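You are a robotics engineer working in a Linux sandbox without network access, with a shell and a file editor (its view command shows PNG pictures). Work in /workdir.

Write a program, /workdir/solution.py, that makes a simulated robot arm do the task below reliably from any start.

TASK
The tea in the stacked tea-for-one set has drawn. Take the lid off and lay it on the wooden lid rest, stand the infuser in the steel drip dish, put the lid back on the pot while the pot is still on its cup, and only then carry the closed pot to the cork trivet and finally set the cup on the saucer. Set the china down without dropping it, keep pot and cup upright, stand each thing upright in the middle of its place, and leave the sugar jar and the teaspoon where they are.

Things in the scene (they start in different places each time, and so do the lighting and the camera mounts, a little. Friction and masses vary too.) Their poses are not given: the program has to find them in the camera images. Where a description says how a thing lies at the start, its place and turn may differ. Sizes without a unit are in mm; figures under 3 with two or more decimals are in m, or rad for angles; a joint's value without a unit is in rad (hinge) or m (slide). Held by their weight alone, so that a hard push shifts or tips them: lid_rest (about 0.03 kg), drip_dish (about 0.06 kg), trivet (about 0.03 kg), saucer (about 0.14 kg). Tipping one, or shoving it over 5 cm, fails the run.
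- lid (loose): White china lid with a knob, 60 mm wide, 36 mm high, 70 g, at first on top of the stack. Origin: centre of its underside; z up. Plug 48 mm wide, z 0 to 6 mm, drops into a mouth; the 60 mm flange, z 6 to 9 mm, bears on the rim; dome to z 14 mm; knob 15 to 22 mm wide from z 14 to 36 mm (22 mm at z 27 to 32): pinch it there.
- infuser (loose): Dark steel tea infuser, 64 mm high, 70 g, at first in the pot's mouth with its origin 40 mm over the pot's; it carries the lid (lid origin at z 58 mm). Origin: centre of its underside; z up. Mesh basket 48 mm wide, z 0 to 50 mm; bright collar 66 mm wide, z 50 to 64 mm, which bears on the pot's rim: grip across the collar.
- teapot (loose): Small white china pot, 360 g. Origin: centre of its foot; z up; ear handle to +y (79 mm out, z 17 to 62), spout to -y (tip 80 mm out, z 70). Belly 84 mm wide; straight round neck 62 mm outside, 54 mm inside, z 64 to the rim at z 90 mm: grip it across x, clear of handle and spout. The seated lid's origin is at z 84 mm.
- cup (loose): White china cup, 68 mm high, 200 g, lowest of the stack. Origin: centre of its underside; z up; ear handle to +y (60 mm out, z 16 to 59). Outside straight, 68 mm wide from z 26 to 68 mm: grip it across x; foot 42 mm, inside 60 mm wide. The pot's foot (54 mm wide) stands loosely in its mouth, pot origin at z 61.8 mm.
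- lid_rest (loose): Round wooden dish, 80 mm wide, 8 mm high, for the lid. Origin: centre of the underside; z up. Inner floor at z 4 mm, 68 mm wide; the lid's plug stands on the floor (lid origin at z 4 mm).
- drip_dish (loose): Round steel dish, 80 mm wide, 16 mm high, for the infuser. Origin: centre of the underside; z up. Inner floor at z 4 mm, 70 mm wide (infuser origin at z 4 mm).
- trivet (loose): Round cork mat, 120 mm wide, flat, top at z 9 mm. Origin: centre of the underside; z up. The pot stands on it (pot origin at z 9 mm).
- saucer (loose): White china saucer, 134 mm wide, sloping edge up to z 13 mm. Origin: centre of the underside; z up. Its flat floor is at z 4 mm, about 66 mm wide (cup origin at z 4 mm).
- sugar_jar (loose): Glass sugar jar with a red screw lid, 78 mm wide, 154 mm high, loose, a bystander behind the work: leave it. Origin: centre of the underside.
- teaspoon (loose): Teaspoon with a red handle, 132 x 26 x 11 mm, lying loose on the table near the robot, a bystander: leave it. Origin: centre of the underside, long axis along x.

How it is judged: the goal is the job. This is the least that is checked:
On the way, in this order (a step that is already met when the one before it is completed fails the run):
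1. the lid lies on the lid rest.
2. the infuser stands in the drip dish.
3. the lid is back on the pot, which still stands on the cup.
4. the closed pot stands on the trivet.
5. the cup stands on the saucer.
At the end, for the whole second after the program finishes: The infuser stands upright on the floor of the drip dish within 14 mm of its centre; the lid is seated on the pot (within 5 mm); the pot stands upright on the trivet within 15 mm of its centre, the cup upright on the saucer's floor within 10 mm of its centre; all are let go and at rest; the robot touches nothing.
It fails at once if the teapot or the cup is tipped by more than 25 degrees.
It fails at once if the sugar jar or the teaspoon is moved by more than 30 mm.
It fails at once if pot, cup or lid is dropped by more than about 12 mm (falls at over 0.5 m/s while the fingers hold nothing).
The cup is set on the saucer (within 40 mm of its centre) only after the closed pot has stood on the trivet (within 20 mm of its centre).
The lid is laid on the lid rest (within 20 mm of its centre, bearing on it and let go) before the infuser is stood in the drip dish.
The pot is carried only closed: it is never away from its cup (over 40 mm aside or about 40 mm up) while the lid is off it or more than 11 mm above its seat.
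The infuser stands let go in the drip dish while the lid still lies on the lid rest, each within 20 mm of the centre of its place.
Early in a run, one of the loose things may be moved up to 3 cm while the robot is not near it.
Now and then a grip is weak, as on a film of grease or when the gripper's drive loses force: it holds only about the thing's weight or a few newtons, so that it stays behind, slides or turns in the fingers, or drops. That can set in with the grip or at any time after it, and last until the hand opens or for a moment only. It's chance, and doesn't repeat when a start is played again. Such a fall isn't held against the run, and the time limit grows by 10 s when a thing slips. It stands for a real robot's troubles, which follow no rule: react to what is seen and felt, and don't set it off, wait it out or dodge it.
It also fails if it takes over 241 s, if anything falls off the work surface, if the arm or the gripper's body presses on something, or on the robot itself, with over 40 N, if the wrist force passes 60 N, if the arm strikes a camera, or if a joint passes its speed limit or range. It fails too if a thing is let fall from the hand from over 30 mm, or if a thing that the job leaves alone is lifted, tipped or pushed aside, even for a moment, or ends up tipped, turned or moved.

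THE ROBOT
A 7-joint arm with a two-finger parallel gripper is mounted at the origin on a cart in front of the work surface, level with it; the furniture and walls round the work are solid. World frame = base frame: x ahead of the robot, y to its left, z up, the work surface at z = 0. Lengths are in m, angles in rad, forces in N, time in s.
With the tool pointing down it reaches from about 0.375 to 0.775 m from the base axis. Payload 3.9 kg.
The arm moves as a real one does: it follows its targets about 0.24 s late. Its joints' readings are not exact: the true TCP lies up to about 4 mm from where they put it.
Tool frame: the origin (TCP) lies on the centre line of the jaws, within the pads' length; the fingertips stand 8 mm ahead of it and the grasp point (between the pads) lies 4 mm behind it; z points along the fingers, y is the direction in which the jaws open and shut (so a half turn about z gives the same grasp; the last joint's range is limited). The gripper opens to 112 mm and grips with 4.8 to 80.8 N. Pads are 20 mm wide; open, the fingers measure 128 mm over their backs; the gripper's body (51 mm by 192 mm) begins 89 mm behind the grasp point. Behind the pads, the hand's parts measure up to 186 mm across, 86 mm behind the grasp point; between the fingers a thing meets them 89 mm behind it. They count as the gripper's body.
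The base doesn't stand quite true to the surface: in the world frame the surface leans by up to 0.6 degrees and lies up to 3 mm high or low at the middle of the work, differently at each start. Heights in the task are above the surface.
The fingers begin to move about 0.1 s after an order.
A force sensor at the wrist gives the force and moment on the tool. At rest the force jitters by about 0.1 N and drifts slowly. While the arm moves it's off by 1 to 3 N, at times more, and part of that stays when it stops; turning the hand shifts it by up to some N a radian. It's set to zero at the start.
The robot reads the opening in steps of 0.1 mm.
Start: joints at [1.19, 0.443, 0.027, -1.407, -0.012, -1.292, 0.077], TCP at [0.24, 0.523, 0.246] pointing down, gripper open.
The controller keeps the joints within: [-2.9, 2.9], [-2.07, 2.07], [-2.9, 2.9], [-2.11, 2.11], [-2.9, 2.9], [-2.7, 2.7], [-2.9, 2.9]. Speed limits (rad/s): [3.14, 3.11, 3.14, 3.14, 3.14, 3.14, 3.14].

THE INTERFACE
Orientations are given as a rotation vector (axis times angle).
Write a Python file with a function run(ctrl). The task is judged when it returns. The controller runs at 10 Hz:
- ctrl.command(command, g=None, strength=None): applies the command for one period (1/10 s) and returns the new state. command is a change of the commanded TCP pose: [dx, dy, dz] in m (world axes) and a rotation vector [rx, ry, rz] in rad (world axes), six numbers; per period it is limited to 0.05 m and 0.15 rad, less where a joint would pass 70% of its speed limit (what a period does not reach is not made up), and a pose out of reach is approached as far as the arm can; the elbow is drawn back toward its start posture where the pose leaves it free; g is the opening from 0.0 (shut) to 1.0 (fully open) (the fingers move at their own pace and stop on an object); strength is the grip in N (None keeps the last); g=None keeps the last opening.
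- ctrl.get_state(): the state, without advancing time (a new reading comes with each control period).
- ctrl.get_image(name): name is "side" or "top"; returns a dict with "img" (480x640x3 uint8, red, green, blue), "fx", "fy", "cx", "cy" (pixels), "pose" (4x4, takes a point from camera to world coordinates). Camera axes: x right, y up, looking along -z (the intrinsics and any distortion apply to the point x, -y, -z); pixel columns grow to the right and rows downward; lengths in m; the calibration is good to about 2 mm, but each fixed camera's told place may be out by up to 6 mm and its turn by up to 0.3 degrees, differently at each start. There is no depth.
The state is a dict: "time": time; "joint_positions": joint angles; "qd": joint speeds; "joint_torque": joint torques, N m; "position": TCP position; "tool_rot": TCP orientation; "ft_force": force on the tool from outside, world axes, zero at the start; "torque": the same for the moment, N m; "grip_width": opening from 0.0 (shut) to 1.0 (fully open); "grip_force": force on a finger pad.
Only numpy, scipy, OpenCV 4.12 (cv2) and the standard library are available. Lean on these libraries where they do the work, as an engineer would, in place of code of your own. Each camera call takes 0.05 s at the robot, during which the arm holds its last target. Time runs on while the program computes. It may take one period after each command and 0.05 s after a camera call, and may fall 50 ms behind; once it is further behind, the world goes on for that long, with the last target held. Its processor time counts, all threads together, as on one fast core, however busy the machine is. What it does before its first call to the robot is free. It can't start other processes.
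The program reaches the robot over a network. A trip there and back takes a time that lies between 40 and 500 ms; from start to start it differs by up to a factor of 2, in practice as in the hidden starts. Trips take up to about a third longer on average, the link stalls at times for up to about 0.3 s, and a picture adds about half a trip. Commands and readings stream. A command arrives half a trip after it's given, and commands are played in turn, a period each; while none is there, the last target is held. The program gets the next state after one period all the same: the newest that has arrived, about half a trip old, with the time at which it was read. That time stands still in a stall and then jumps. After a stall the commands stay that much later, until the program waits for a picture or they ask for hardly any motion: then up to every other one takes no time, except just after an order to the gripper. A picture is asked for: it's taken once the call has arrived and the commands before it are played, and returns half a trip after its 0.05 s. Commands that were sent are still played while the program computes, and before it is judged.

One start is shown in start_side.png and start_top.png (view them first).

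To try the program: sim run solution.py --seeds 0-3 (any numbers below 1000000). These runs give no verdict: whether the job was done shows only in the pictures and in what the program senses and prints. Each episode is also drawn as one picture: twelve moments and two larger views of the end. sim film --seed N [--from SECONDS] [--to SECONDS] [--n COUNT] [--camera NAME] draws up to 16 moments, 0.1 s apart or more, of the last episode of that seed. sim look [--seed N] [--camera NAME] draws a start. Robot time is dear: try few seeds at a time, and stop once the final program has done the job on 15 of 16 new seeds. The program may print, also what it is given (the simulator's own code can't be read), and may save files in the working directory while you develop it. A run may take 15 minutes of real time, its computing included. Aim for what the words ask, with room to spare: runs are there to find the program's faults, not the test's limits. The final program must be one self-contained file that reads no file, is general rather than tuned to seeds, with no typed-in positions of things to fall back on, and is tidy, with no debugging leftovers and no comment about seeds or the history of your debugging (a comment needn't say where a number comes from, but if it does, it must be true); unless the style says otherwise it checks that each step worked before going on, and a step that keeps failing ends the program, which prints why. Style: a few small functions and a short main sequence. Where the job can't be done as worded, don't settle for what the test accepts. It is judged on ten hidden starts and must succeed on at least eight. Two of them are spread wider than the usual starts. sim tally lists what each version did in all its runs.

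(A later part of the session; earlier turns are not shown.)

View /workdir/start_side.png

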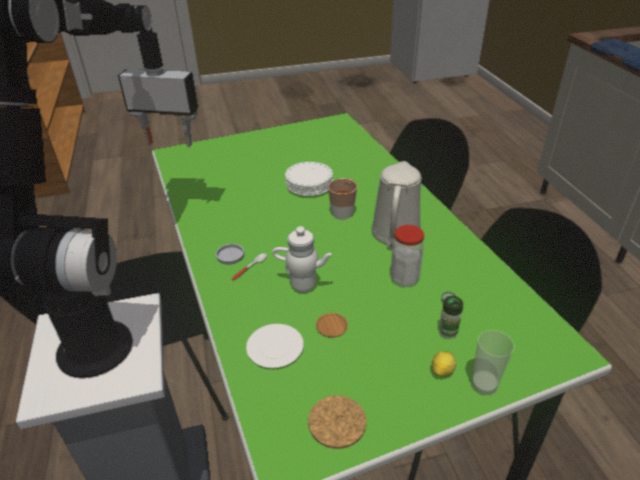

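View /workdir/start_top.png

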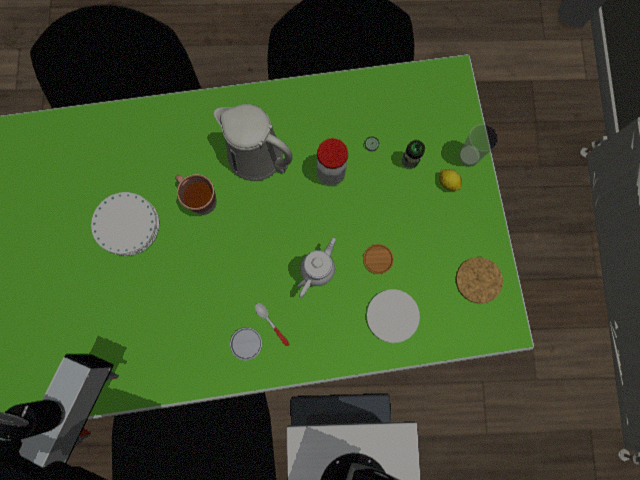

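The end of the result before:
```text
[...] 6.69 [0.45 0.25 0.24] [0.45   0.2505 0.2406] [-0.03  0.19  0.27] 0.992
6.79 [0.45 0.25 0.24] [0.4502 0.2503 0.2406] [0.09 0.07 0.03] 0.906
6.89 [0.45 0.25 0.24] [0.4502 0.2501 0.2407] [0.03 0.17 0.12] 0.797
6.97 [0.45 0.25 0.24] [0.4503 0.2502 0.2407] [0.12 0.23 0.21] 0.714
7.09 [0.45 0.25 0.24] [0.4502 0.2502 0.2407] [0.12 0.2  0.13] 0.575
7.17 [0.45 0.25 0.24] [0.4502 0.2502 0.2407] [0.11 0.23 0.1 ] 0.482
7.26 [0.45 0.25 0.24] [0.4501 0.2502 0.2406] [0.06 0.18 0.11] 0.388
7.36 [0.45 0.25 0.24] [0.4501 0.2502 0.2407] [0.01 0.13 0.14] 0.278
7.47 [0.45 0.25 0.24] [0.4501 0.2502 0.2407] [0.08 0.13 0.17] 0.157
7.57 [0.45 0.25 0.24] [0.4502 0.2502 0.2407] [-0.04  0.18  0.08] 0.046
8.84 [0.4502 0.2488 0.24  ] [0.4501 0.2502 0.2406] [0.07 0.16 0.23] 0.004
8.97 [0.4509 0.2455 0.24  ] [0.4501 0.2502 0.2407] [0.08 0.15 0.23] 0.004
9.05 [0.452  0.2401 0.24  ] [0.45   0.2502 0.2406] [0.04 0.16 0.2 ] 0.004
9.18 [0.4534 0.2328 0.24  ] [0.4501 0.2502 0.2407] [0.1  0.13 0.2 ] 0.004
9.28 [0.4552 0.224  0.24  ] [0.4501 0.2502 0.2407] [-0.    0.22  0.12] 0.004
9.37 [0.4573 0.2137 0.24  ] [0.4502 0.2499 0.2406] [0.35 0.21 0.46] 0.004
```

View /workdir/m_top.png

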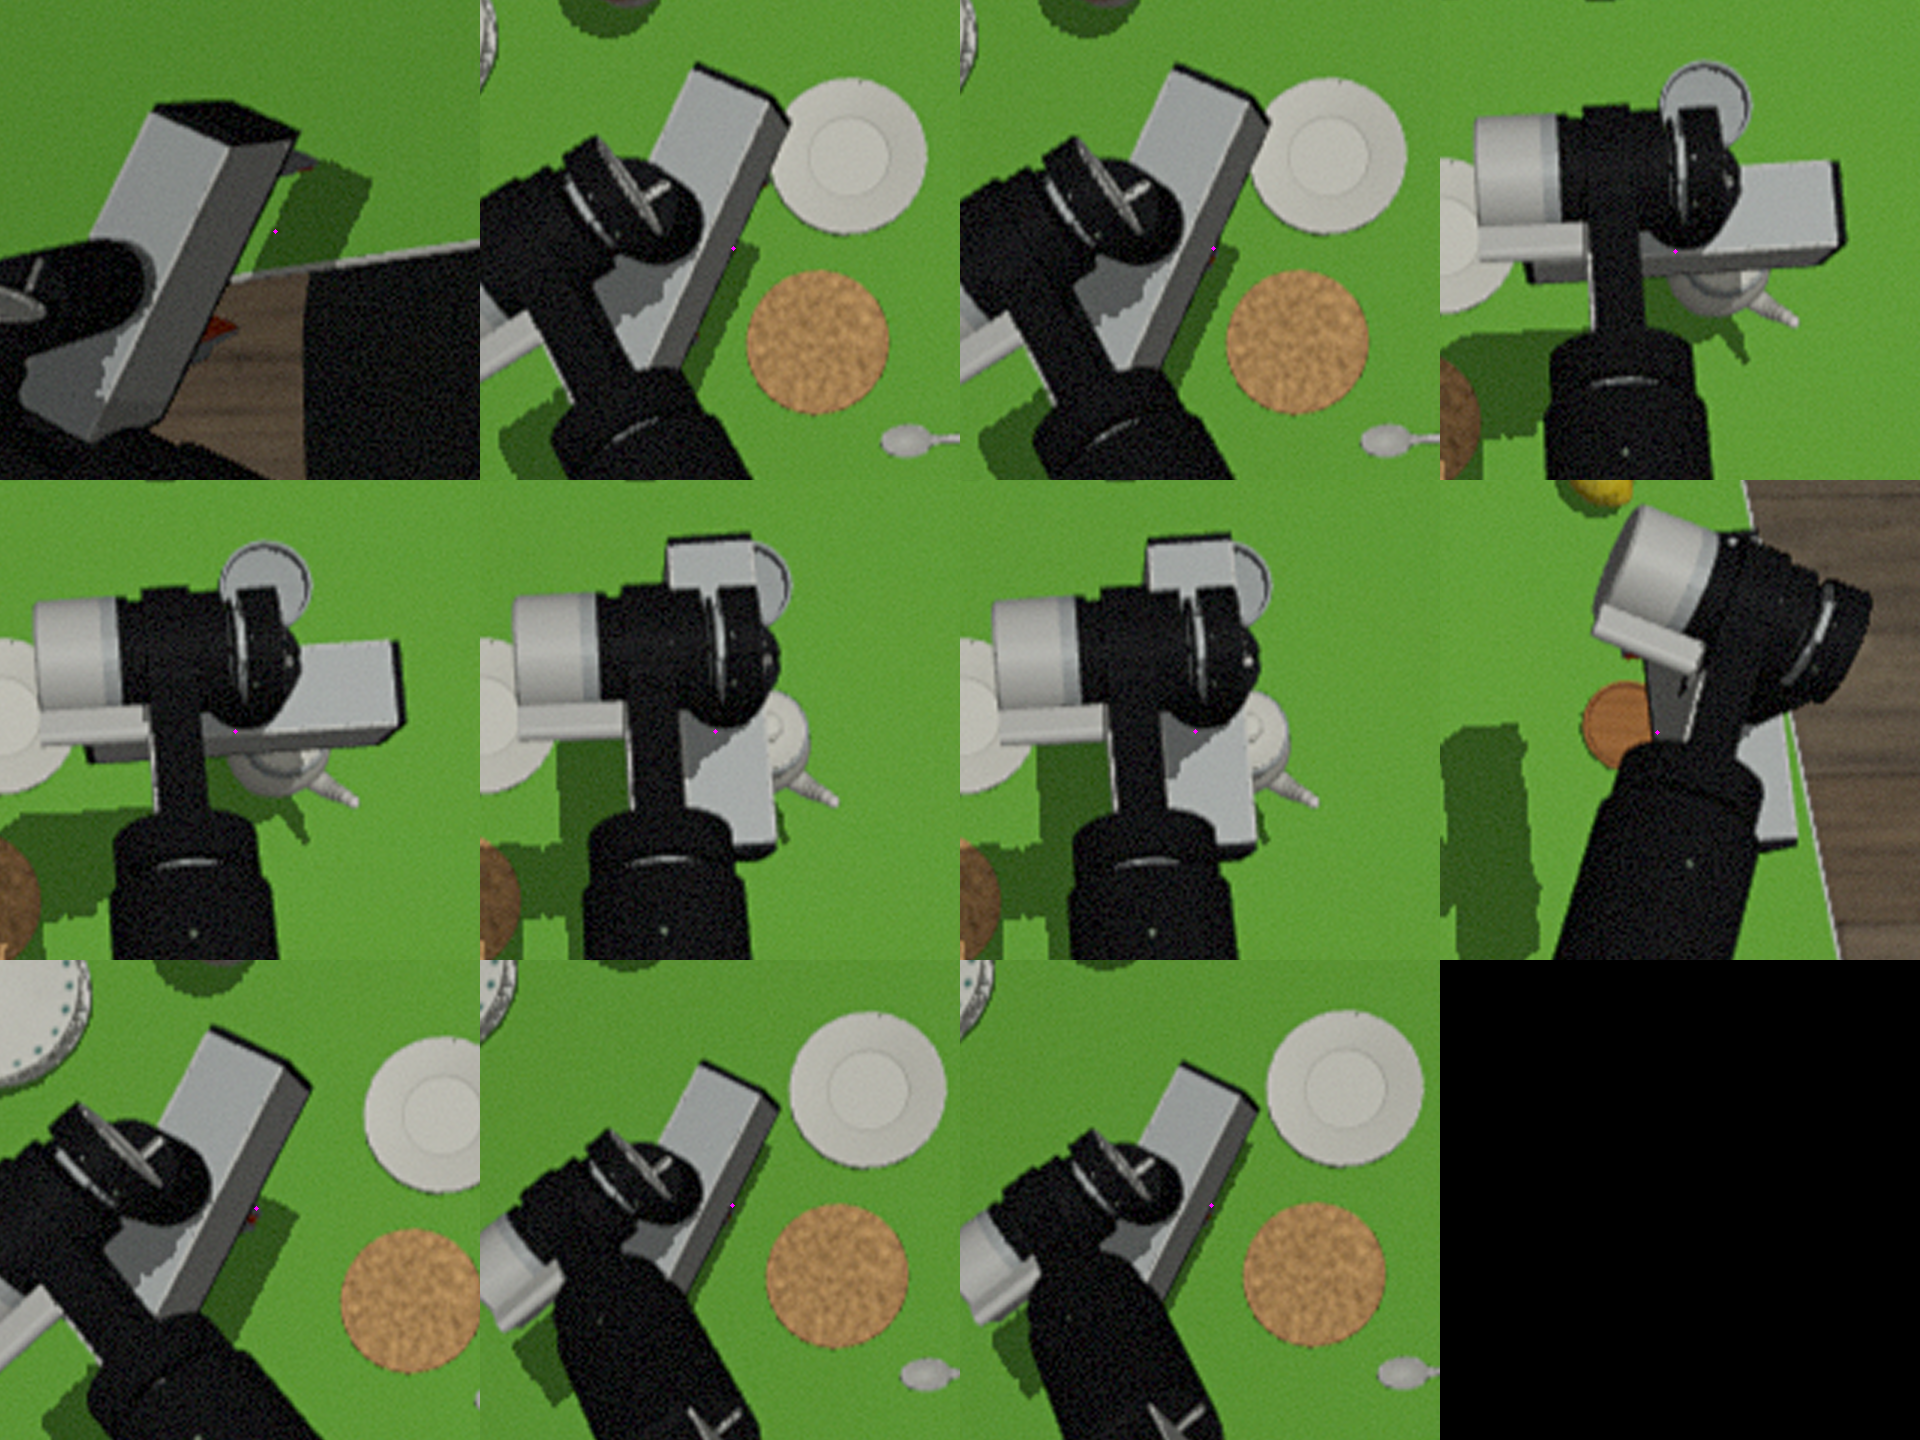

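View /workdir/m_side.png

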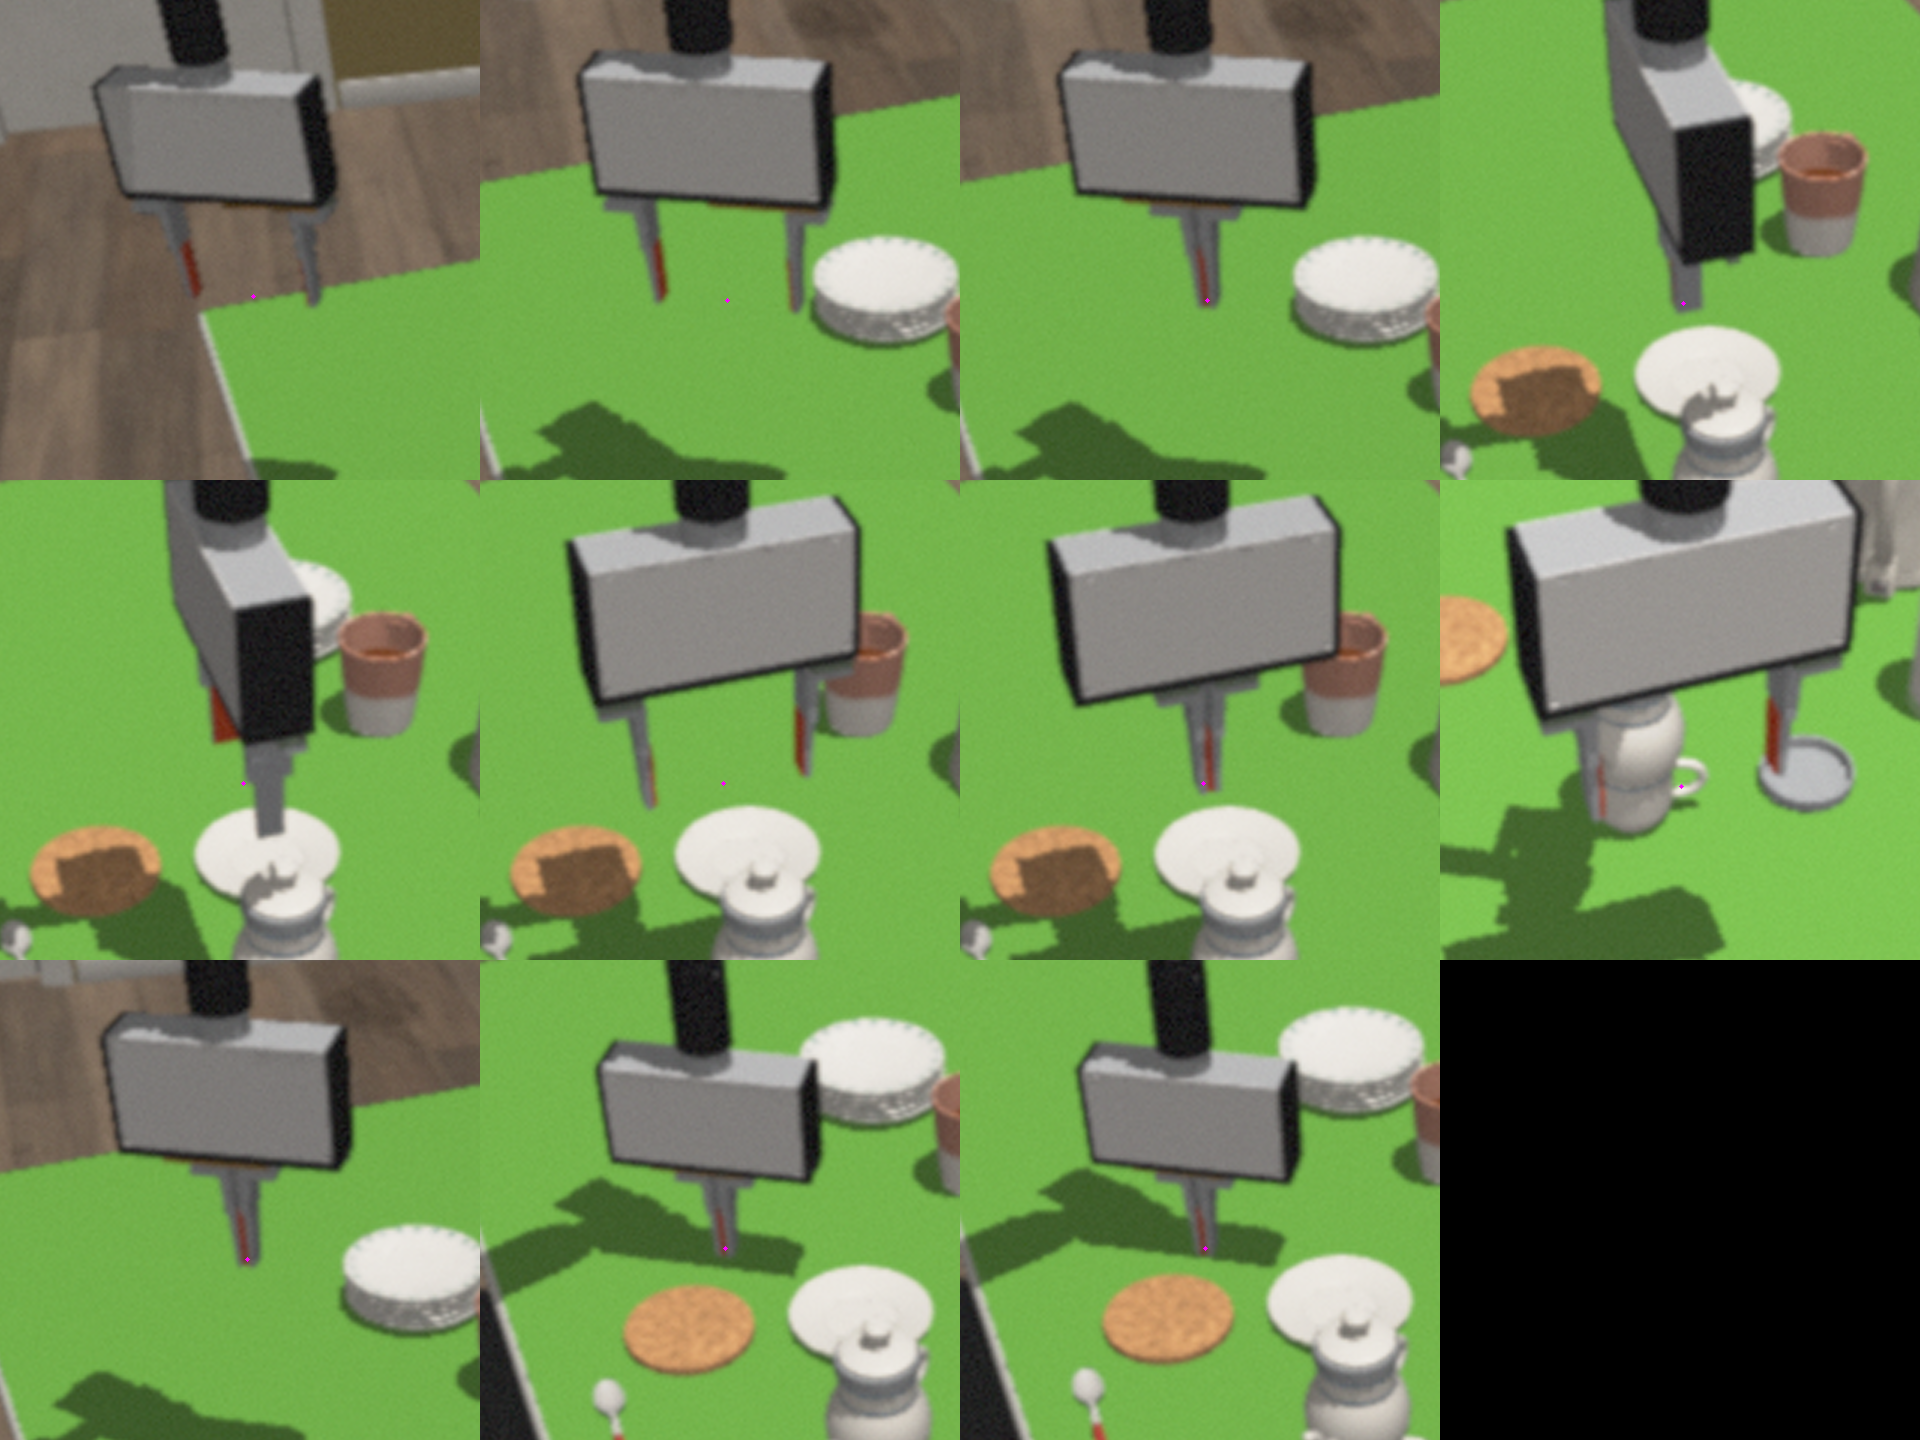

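```bash
cd /workdir; cat > grab.py <<'E'
import pickle, zlib
def run(ctrl):
    d={c:ctrl.get_image(c) for c in ('top','side')}; d['s']=ctrl.get_state()
    n='data/g_%08x.pkl'%zlib.crc32(d['top']['pose'].tobytes())
    pickle.dump(d,open(n,'wb')); print(n)
E
time sim run grab.py --seeds 0-23 > grab.log; python3 - <<'E'
import re,os
t=open('grab.log').read()
for s,f in re.findall(r'seed (\d+): ran.*?(data/g_\w+\.pkl)',t,re.S): os.rename(f,f'data/start{s}.pkl')
E
ls data; head -12 grab.log
```

```text
probe1.pkl
start0.pkl
start1.pkl
start10.pkl
start11.pkl
start12.pkl
start13.pkl
start14.pkl
start15.pkl
start16.pkl
start17.pkl
start18.pkl
start19.pkl
start2.pkl
start20.pkl
start21.pkl
start22.pkl
start23.pkl
start3.pkl
start4.pkl
start5.pkl
start6.pkl
start7.pkl
start8.pkl
start9.pkl
seed 0: ran (2.58 s)
  peaks (forces smoothed over 0.04 s; joint_speed as a share of its limit): {'wrist_N': 0.04, 'joint_speed': 0.0}
  printed:
    data/g_a625ca7b.pkl
seed 1: ran (2.48 s)
  peaks (forces smoothed over 0.04 s; joint_speed as a share of its limit): {'wrist_N': 0.16, 'joint_speed': 0.0}
  printed:
    data/g_6f60c5fc.pkl
seed 2: ran (2.45 s)
  peaks (forces smoothed over 0.04 s; joint_speed as a share of its limit): {'wrist_N': 0.02, 'joint_speed': 0.0}
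  printed:
    data/g_fd8db482.pkl

real	1m1.453s
user	0m0.047s
sys	0m0.027s
```

```bash
cd /workdir; cat > v0.py <<'E'
import cv2,numpy as np,pickle
def proj(c,P):
  q=(np.asarray(P)-c['pose'][:3,3])@c['pose'][:3,:3]
  return np.stack([c['cx']+c['fx']*q[...,0]/-q[...,2],c['cy']+c['fy']*q[...,1]/q[...,2]],-1)
def back(c,u,z):
  d=c['pose'][:3,:3]@np.array([(u[0]-c['cx'])/c['fx'],-(u[1]-c['cy'])/c['fy'],-1]);o=c['pose'][:3,3]
  return o+d*(z-o[2])/d[2]
out=[];tops=[]
for s in range(24):
  d=pickle.load(open(f'data/start{s}.pkl','rb'));c=d['top']
  f=cv2.GaussianBlur(c['img'].astype(np.float32),(0,0),.7)
  g=(f[...,1]-np.maximum(f[...,0],f[...,2]))/(f[...,1]+10)
  tops.append(c['img'][20:440,60:580,::-1])
  m=(g>.17).astype(np.uint8)
  n,l,st,ce=cv2.connectedComponentsWithStats(m);k=1+np.argmax(st[1:,4])
  h=cv2.convexHull(cv2.findNonZero((l==k).astype(np.uint8)));t=np.zeros_like(m);cv2.fillConvexPoly(t,h,1)
  o=cv2.morphologyEx(t&(1-m),cv2.MORPH_OPEN,np.ones((3,3),np.uint8))
  n,l,st,ce=cv2.connectedComponentsWithStats(o)
  print(s,np.median(f[m>0],0).round(),np.median(g[m>0]).round(2))
  for i in range(1,n):
    P=back(c,ce[i],0);r=np.hypot(*P[:2])
    if st[i,4]>400 and r<.76:
      print('   ',P[:2].round(3),'r %.2f az %.2f'%(r,np.arctan2(P[1],P[0])),st[i,4],np.median(f[l==i],0).round())
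      col=np.median(f[l==i],0)
      if 950<st[i,4]<1800 and col[0]<1.3*col[2] and s<12:
        P=back(c,ce[i],.1)
        for cam in('top','side'):
          u=proj(d[cam],P);M=np.array([[5,0,240-5*u[0]],[0,5,240-5*u[1]]])
          out.append(cv2.warpAffine(d[cam]['img'][...,::-1],M,(480,480),flags=cv2.INTER_CUBIC))
cv2.imwrite('m.png',np.vstack([np.hstack(out[i:i+4]) for i in range(0,16,4)]))
cv2.imwrite('m_top.png',np.vstack([np.hstack(tops[i:i+4]) for i in range(12,24,4)]))
E
python3 v0.py
```

View /workdir/m.png

View /workdir/m_top.png

```text
0 [ 83. 137.  49.] 0.37
    [ 0.617 -0.21 ] r 0.65 az -0.33 2082 [163. 166. 158.]
    [0.574 0.177] r 0.60 az 0.30 1171 [135. 141. 132.]
    [0.556 0.3  ] r 0.63 az 0.50 1725 [129. 101.  67.]
    [ 0.427 -0.088] r 0.44 az -0.20 784 [140. 143. 145.]
    [ 0.403 -0.206] r 0.45 az -0.47 790 [122.  85.  48.]
    [0.261 0.689] r 0.74 az 1.21 3225 [67. 68. 67.]
1 [ 83. 137.  46.] 0.37
    [ 0.658 -0.044] r 0.66 az -0.07 729 [132. 137. 135.]
    [0.549 0.187] r 0.58 az 0.33 2152 [170. 170. 161.]
    [ 0.546 -0.271] r 0.61 az -0.46 758 [123.  83.  43.]
    [ 0.521 -0.051] r 0.52 az -0.10 1156 [136. 139. 129.]
    [0.391 0.214] r 0.45 az 0.50 1840 [150. 116.  72.]
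    [0.246 0.696] r 0.74 az 1.23 3194 [69. 69. 66.]
2 [ 88. 144.  51.] 0.36
    [ 0.652 -0.115] r 0.66 az -0.17 1631 [149. 116.  74.]
    [0.557 0.01 ] r 0.56 az 0.02 2080 [181. 181. 173.]
    [ 0.548 -0.239] r 0.60 az -0.41 743 [141. 143. 143.]
    [0.556 0.163] r 0.58 az 0.29 736 [140.  99.  53.]
    [0.365 0.424] r 0.56 az 0.86 1337 [116. 120. 111.]
    [0.264 0.697] r 0.75 az 1.21 3194 [53. 53. 52.]
3 [ 83. 137.  50.] 0.37
    [0.675 0.076] r 0.68 az 0.11 1612 [131. 100.  68.]
    [ 0.565 -0.106] r 0.58 az -0.19 729 [147. 145. 150.]
    [0.538 0.25 ] r 0.59 az 0.44 2082 [164. 164. 159.]
    [0.492 0.04 ] r 0.49 az 0.08 740 [125.  89.  50.]
    [ 0.452 -0.393] r 0.60 az -0.72 1477 [114. 114. 109.]
    [0.257 0.687] r 0.73 az 1.21 3220 [59. 60. 60.]
4 [ 88. 146.  51.] 0.38
    [ 0.599 -0.125] r 0.61 az -0.21 2072 [156. 155. 151.]
    [ 0.576 -0.319] r 0.66 az -0.51 748 [140. 140. 148.]
    [0.576 0.22 ] r 0.62 az 0.37 752 [141. 100.  55.]
    [0.446 0.393] r 0.59 az 0.72 1333 [125. 129. 124.]
    [0.422 0.093] r 0.43 az 0.22 1802 [139. 110.  70.]
    [0.248 0.689] r 0.73 az 1.23 3224 [46. 47. 47.]
5 [ 87. 143.  49.] 0.37
    [0.67  0.149] r 0.69 az 0.22 1579 [152. 123.  79.]
    [ 0.537 -0.022] r 0.54 az -0.04 1132 [136. 137. 132.]
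    [0.467 0.227] r 0.52 az 0.45 739 [132.  91.  47.]
    [0.426 0.124] r 0.44 az 0.28 747 [153. 153. 151.]
    [ 0.369 -0.232] r 0.44 az -0.56 2179 [154. 153. 151.]
    [0.262 0.69 ] r 0.74 az 1.21 3249 [54. 53. 51.]
6 [ 78. 132.  46.] 0.38
    [ 0.704 -0.18 ] r 0.73 az -0.25 1277 [106. 111. 102.]
    [ 0.52  -0.293] r 0.60 az -0.51 1683 [120. 101.  60.]
    [0.519 0.097] r 0.53 az 0.19 727 [140. 139. 131.]
    [ 0.452 -0.086] r 0.46 az -0.19 2122 [140. 139. 132.]
    [0.445 0.409] r 0.60 az 0.74 748 [120.  91.  47.]
    [0.253 0.691] r 0.74 az 1.22 3028 [43. 45. 45.]
7 [ 76. 129.  43.] 0.38
    [0.644 0.015] r 0.64 az 0.02 723 [129. 134. 133.]
    [ 0.621 -0.189] r 0.65 az -0.29 1667 [125.  98.  64.]
    [0.456 0.116] r 0.47 az 0.25 1119 [129. 130. 125.]
    [0.476 0.397] r 0.62 az 0.70 2249 [151. 148. 143.]
    [ 0.452 -0.218] r 0.50 az -0.45 767 [106.  73.  38.]
    [0.258 0.684] r 0.73 az 1.21 3144 [45. 46. 45.]
8 [ 92. 148.  51.] 0.36
    [0.671 0.055] r 0.67 az 0.08 704 [161. 162. 161.]
    [ 0.623 -0.134] r 0.64 az -0.21 1301 [136. 139. 128.]
    [0.476 0.035] r 0.48 az 0.07 760 [139.  96.  51.]
    [ 0.404 -0.359] r 0.54 az -0.73 1770 [152. 122.  77.]
    [0.398 0.245] r 0.47 az 0.55 2206 [161. 162. 161.]
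    [0.242 0.714] r 0.75 az 1.24 4378 [49. 49. 47.]
9 [ 86. 143.  49.] 0.37
    [ 0.637 -0.082] r 0.64 az -0.13 1996 [161. 158. 152.]
    [0.49  0.073] r 0.50 az 0.15 1705 [150. 120.  77.]
    [ 0.503 -0.295] r 0.58 az -0.53 750 [141. 146. 147.]
    [ 0.48  -0.084] r 0.49 az -0.17 1140 [135. 138. 130.]
    [0.414 0.421] r 0.59 az 0.79 760 [125.  87.  43.]
    [0.264 0.701] r 0.75 az 1.21 3444 [48. 49. 47.]
10 [ 89. 143.  53.] 0.36
    [0.674 0.012] r 0.67 az 0.02 1589 [153. 126.  80.]
    [0.694 0.165] r 0.71 az 0.23 701 [141. 103.  57.]
    [0.538 0.056] r 0.54 az 0.10 712 [142. 147. 150.]
    [ 0.497 -0.4  ] r 0.64 az -0.68 977 [105. 108. 103.]
    [0.407 0.395] r 0.57 az 0.77 2206 [185. 187. 181.]
    [0.251 0.692] r 0.74 az 1.22 2920 [88. 88. 86.]
11 [ 80. 134.  47.] 0.37
    [ 0.621 -0.219] r 0.66 az -0.34 737 [136. 139. 141.]
    [ 0.553 -0.009] r 0.55 az -0.02 1733 [128. 101.  65.]
    [ 0.469 -0.208] r 0.51 az -0.42 789 [115.  81.  43.]
    [0.413 0.089] r 0.42 az 0.21 2275 [174. 174. 166.]
    [0.347 0.387] r 0.52 az 0.84 1273 [127. 133. 121.]
    [0.253 0.689] r 0.73 az 1.22 3495 [55. 56. 55.]
12 [ 85. 142.  50.] 0.38
    [ 0.703 -0.034] r 0.70 az -0.05 1930 [167. 163. 157.]
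    [0.593 0.061] r 0.60 az 0.10 697 [126.  88.  48.]
    [ 0.551 -0.027] r 0.55 az -0.05 1115 [144. 149. 139.]
    [0.44  0.358] r 0.57 az 0.68 1739 [155. 120.  81.]
    [ 0.383 -0.203] r 0.43 az -0.49 767 [166. 162. 156.]
    [0.264 0.691] r 0.74 az 1.21 3193 [54. 55. 54.]
13 [ 82. 137.  50.] 0.37
    [ 0.605 -0.166] r 0.63 az -0.27 1231 [133. 142. 132.]
    [ 0.529 -0.309] r 0.61 az -0.53 1764 [138. 114.  72.]
    [0.53  0.138] r 0.55 az 0.25 742 [150. 161. 156.]
    [ 0.469 -0.013] r 0.47 az -0.03 2199 [173. 177. 170.]
    [0.319 0.351] r 0.47 az 0.83 799 [123.  93.  48.]
    [0.257 0.688] r 0.73 az 1.21 2414 [84. 89. 88.]
14 [ 86. 141.  51.] 0.36
    [0.654 0.138] r 0.67 az 0.21 1671 [151. 119.  76.]
    [ 0.595 -0.261] r 0.65 az -0.41 1478 [139. 142. 134.]
    [0.575 0.3  ] r 0.65 az 0.48 2125 [187. 185. 179.]
    [ 0.569 -0.109] r 0.58 az -0.19 750 [118.  82.  45.]
    [0.519 0.069] r 0.52 az 0.13 767 [140. 141. 145.]
    [0.258 0.7  ] r 0.75 az 1.22 3577 [83. 84. 82.]
15 [ 87. 143.  50.] 0.37
    [ 0.699 -0.021] r 0.70 az -0.03 710 [126.  96.  49.]
    [0.561 0.102] r 0.57 az 0.18 1713 [141. 115.  71.]
    [ 0.547 -0.274] r 0.61 az -0.46 770 [151. 151. 142.]
    [0.431 0.129] r 0.45 az 0.29 1137 [137. 139. 130.]
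    [0.36  0.354] r 0.51 az 0.78 2264 [151. 151. 142.]
    [0.23  0.552] r 0.60 az 1.18 5381 [77. 80. 77.]
16 [ 88. 147.  51.] 0.38
    [0.682 0.175] r 0.70 az 0.25 682 [148. 157. 153.]
    [ 0.519 -0.012] r 0.52 az -0.02 1094 [138. 142. 135.]
    [ 0.567 -0.229] r 0.61 az -0.38 734 [140.  97.  53.]
    [0.493 0.29 ] r 0.57 az 0.53 2082 [162. 161. 156.]
    [ 0.386 -0.273] r 0.47 az -0.62 1760 [139. 110.  72.]
    [0.25  0.693] r 0.74 az 1.22 3478 [49. 50. 49.]
17 [ 76. 124.  41.] 0.36
    [0.684 0.143] r 0.70 az 0.21 2064 [155. 153. 147.]
    [ 0.618 -0.045] r 0.62 az -0.07 736 [107.  81.  40.]
    [0.469 0.031] r 0.47 az 0.07 1158 [128. 129. 120.]
    [0.442 0.26 ] r 0.51 az 0.53 1810 [134. 105.  64.]
    [ 0.418 -0.399] r 0.58 az -0.76 805 [119. 120. 118.]
    [0.229 0.529] r 0.58 az 1.16 4901 [75. 74. 64.]
18 [ 81. 134.  47.] 0.37
    [ 0.61  -0.145] r 0.63 az -0.23 715 [125.  89.  47.]
    [0.593 0.226] r 0.63 az 0.36 1224 [131. 134. 127.]
    [0.553 0.399] r 0.68 az 0.63 715 [133. 139. 141.]
    [0.495 0.055] r 0.50 az 0.11 1674 [129. 100.  65.]
    [ 0.439 -0.309] r 0.54 az -0.61 2172 [173. 173. 166.]
    [0.263 0.709] r 0.76 az 1.22 3640 [57. 57. 56.]
19 [ 80. 132.  47.] 0.37
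    [ 0.711 -0.152] r 0.73 az -0.21 1120 [119. 124. 116.]
    [0.647 0.128] r 0.66 az 0.20 693 [132. 138. 134.]
    [0.486 0.137] r 0.51 az 0.27 744 [128.  96.  50.]
    [0.454 0.276] r 0.53 az 0.55 2113 [161. 164. 157.]
    [ 0.447 -0.244] r 0.51 az -0.50 1715 [128. 103.  67.]
    [0.265 0.687] r 0.74 az 1.20 2532 [69. 72. 71.]
20 [ 76. 127.  46.] 0.37
    [ 0.621 -0.157] r 0.64 az -0.25 3215 [160. 160. 154.]
    [0.588 0.097] r 0.60 az 0.16 744 [94. 70. 38.]
    [0.546 0.317] r 0.63 az 0.53 1739 [126.  97.  64.]
    [ 0.437 -0.381] r 0.58 az -0.72 771 [129. 132. 134.]
    [0.252 0.673] r 0.72 az 1.21 3179 [126. 131. 131.]
21 [ 81. 136.  49.] 0.37
    [ 0.684 -0.048] r 0.69 az -0.07 1979 [163. 161. 156.]
    [0.683 0.151] r 0.70 az 0.22 704 [130.  98.  52.]
    [ 0.546 -0.18 ] r 0.57 az -0.32 1951 [123. 127. 125.]
    [0.376 0.339] r 0.51 az 0.73 1786 [139. 113.  72.]
    [0.238 0.539] r 0.59 az 1.16 4231 [90. 90. 84.]
22 [ 90. 146.  51.] 0.36
    [0.652 0.106] r 0.66 az 0.16 713 [136.  91.  50.]
    [0.563 0.367] r 0.67 az 0.58 2046 [161. 159. 156.]
    [ 0.558 -0.233] r 0.60 az -0.39 727 [159. 158. 156.]
    [0.49  0.024] r 0.49 az 0.05 1071 [144. 143. 140.]
    [ 0.423 -0.23 ] r 0.48 az -0.50 1756 [149. 117.  74.]
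    [0.251 0.684] r 0.73 az 1.22 2937 [54. 53. 53.]
23 [ 77. 128.  43.] 0.37
    [0.583 0.237] r 0.63 az 0.39 1679 [132. 106.  65.]
    [ 0.599 -0.181] r 0.63 az -0.29 729 [120. 119. 122.]
    [0.555 0.023] r 0.55 az 0.04 2091 [173. 171. 158.]
    [0.384 0.409] r 0.56 az 0.82 797 [101.  69.  36.]
    [ 0.385 -0.38 ] r 0.54 az -0.78 1305 [144. 142. 133.]
    [0.264 0.678] r 0.73 az 1.20 3178 [54. 55. 53.]
```

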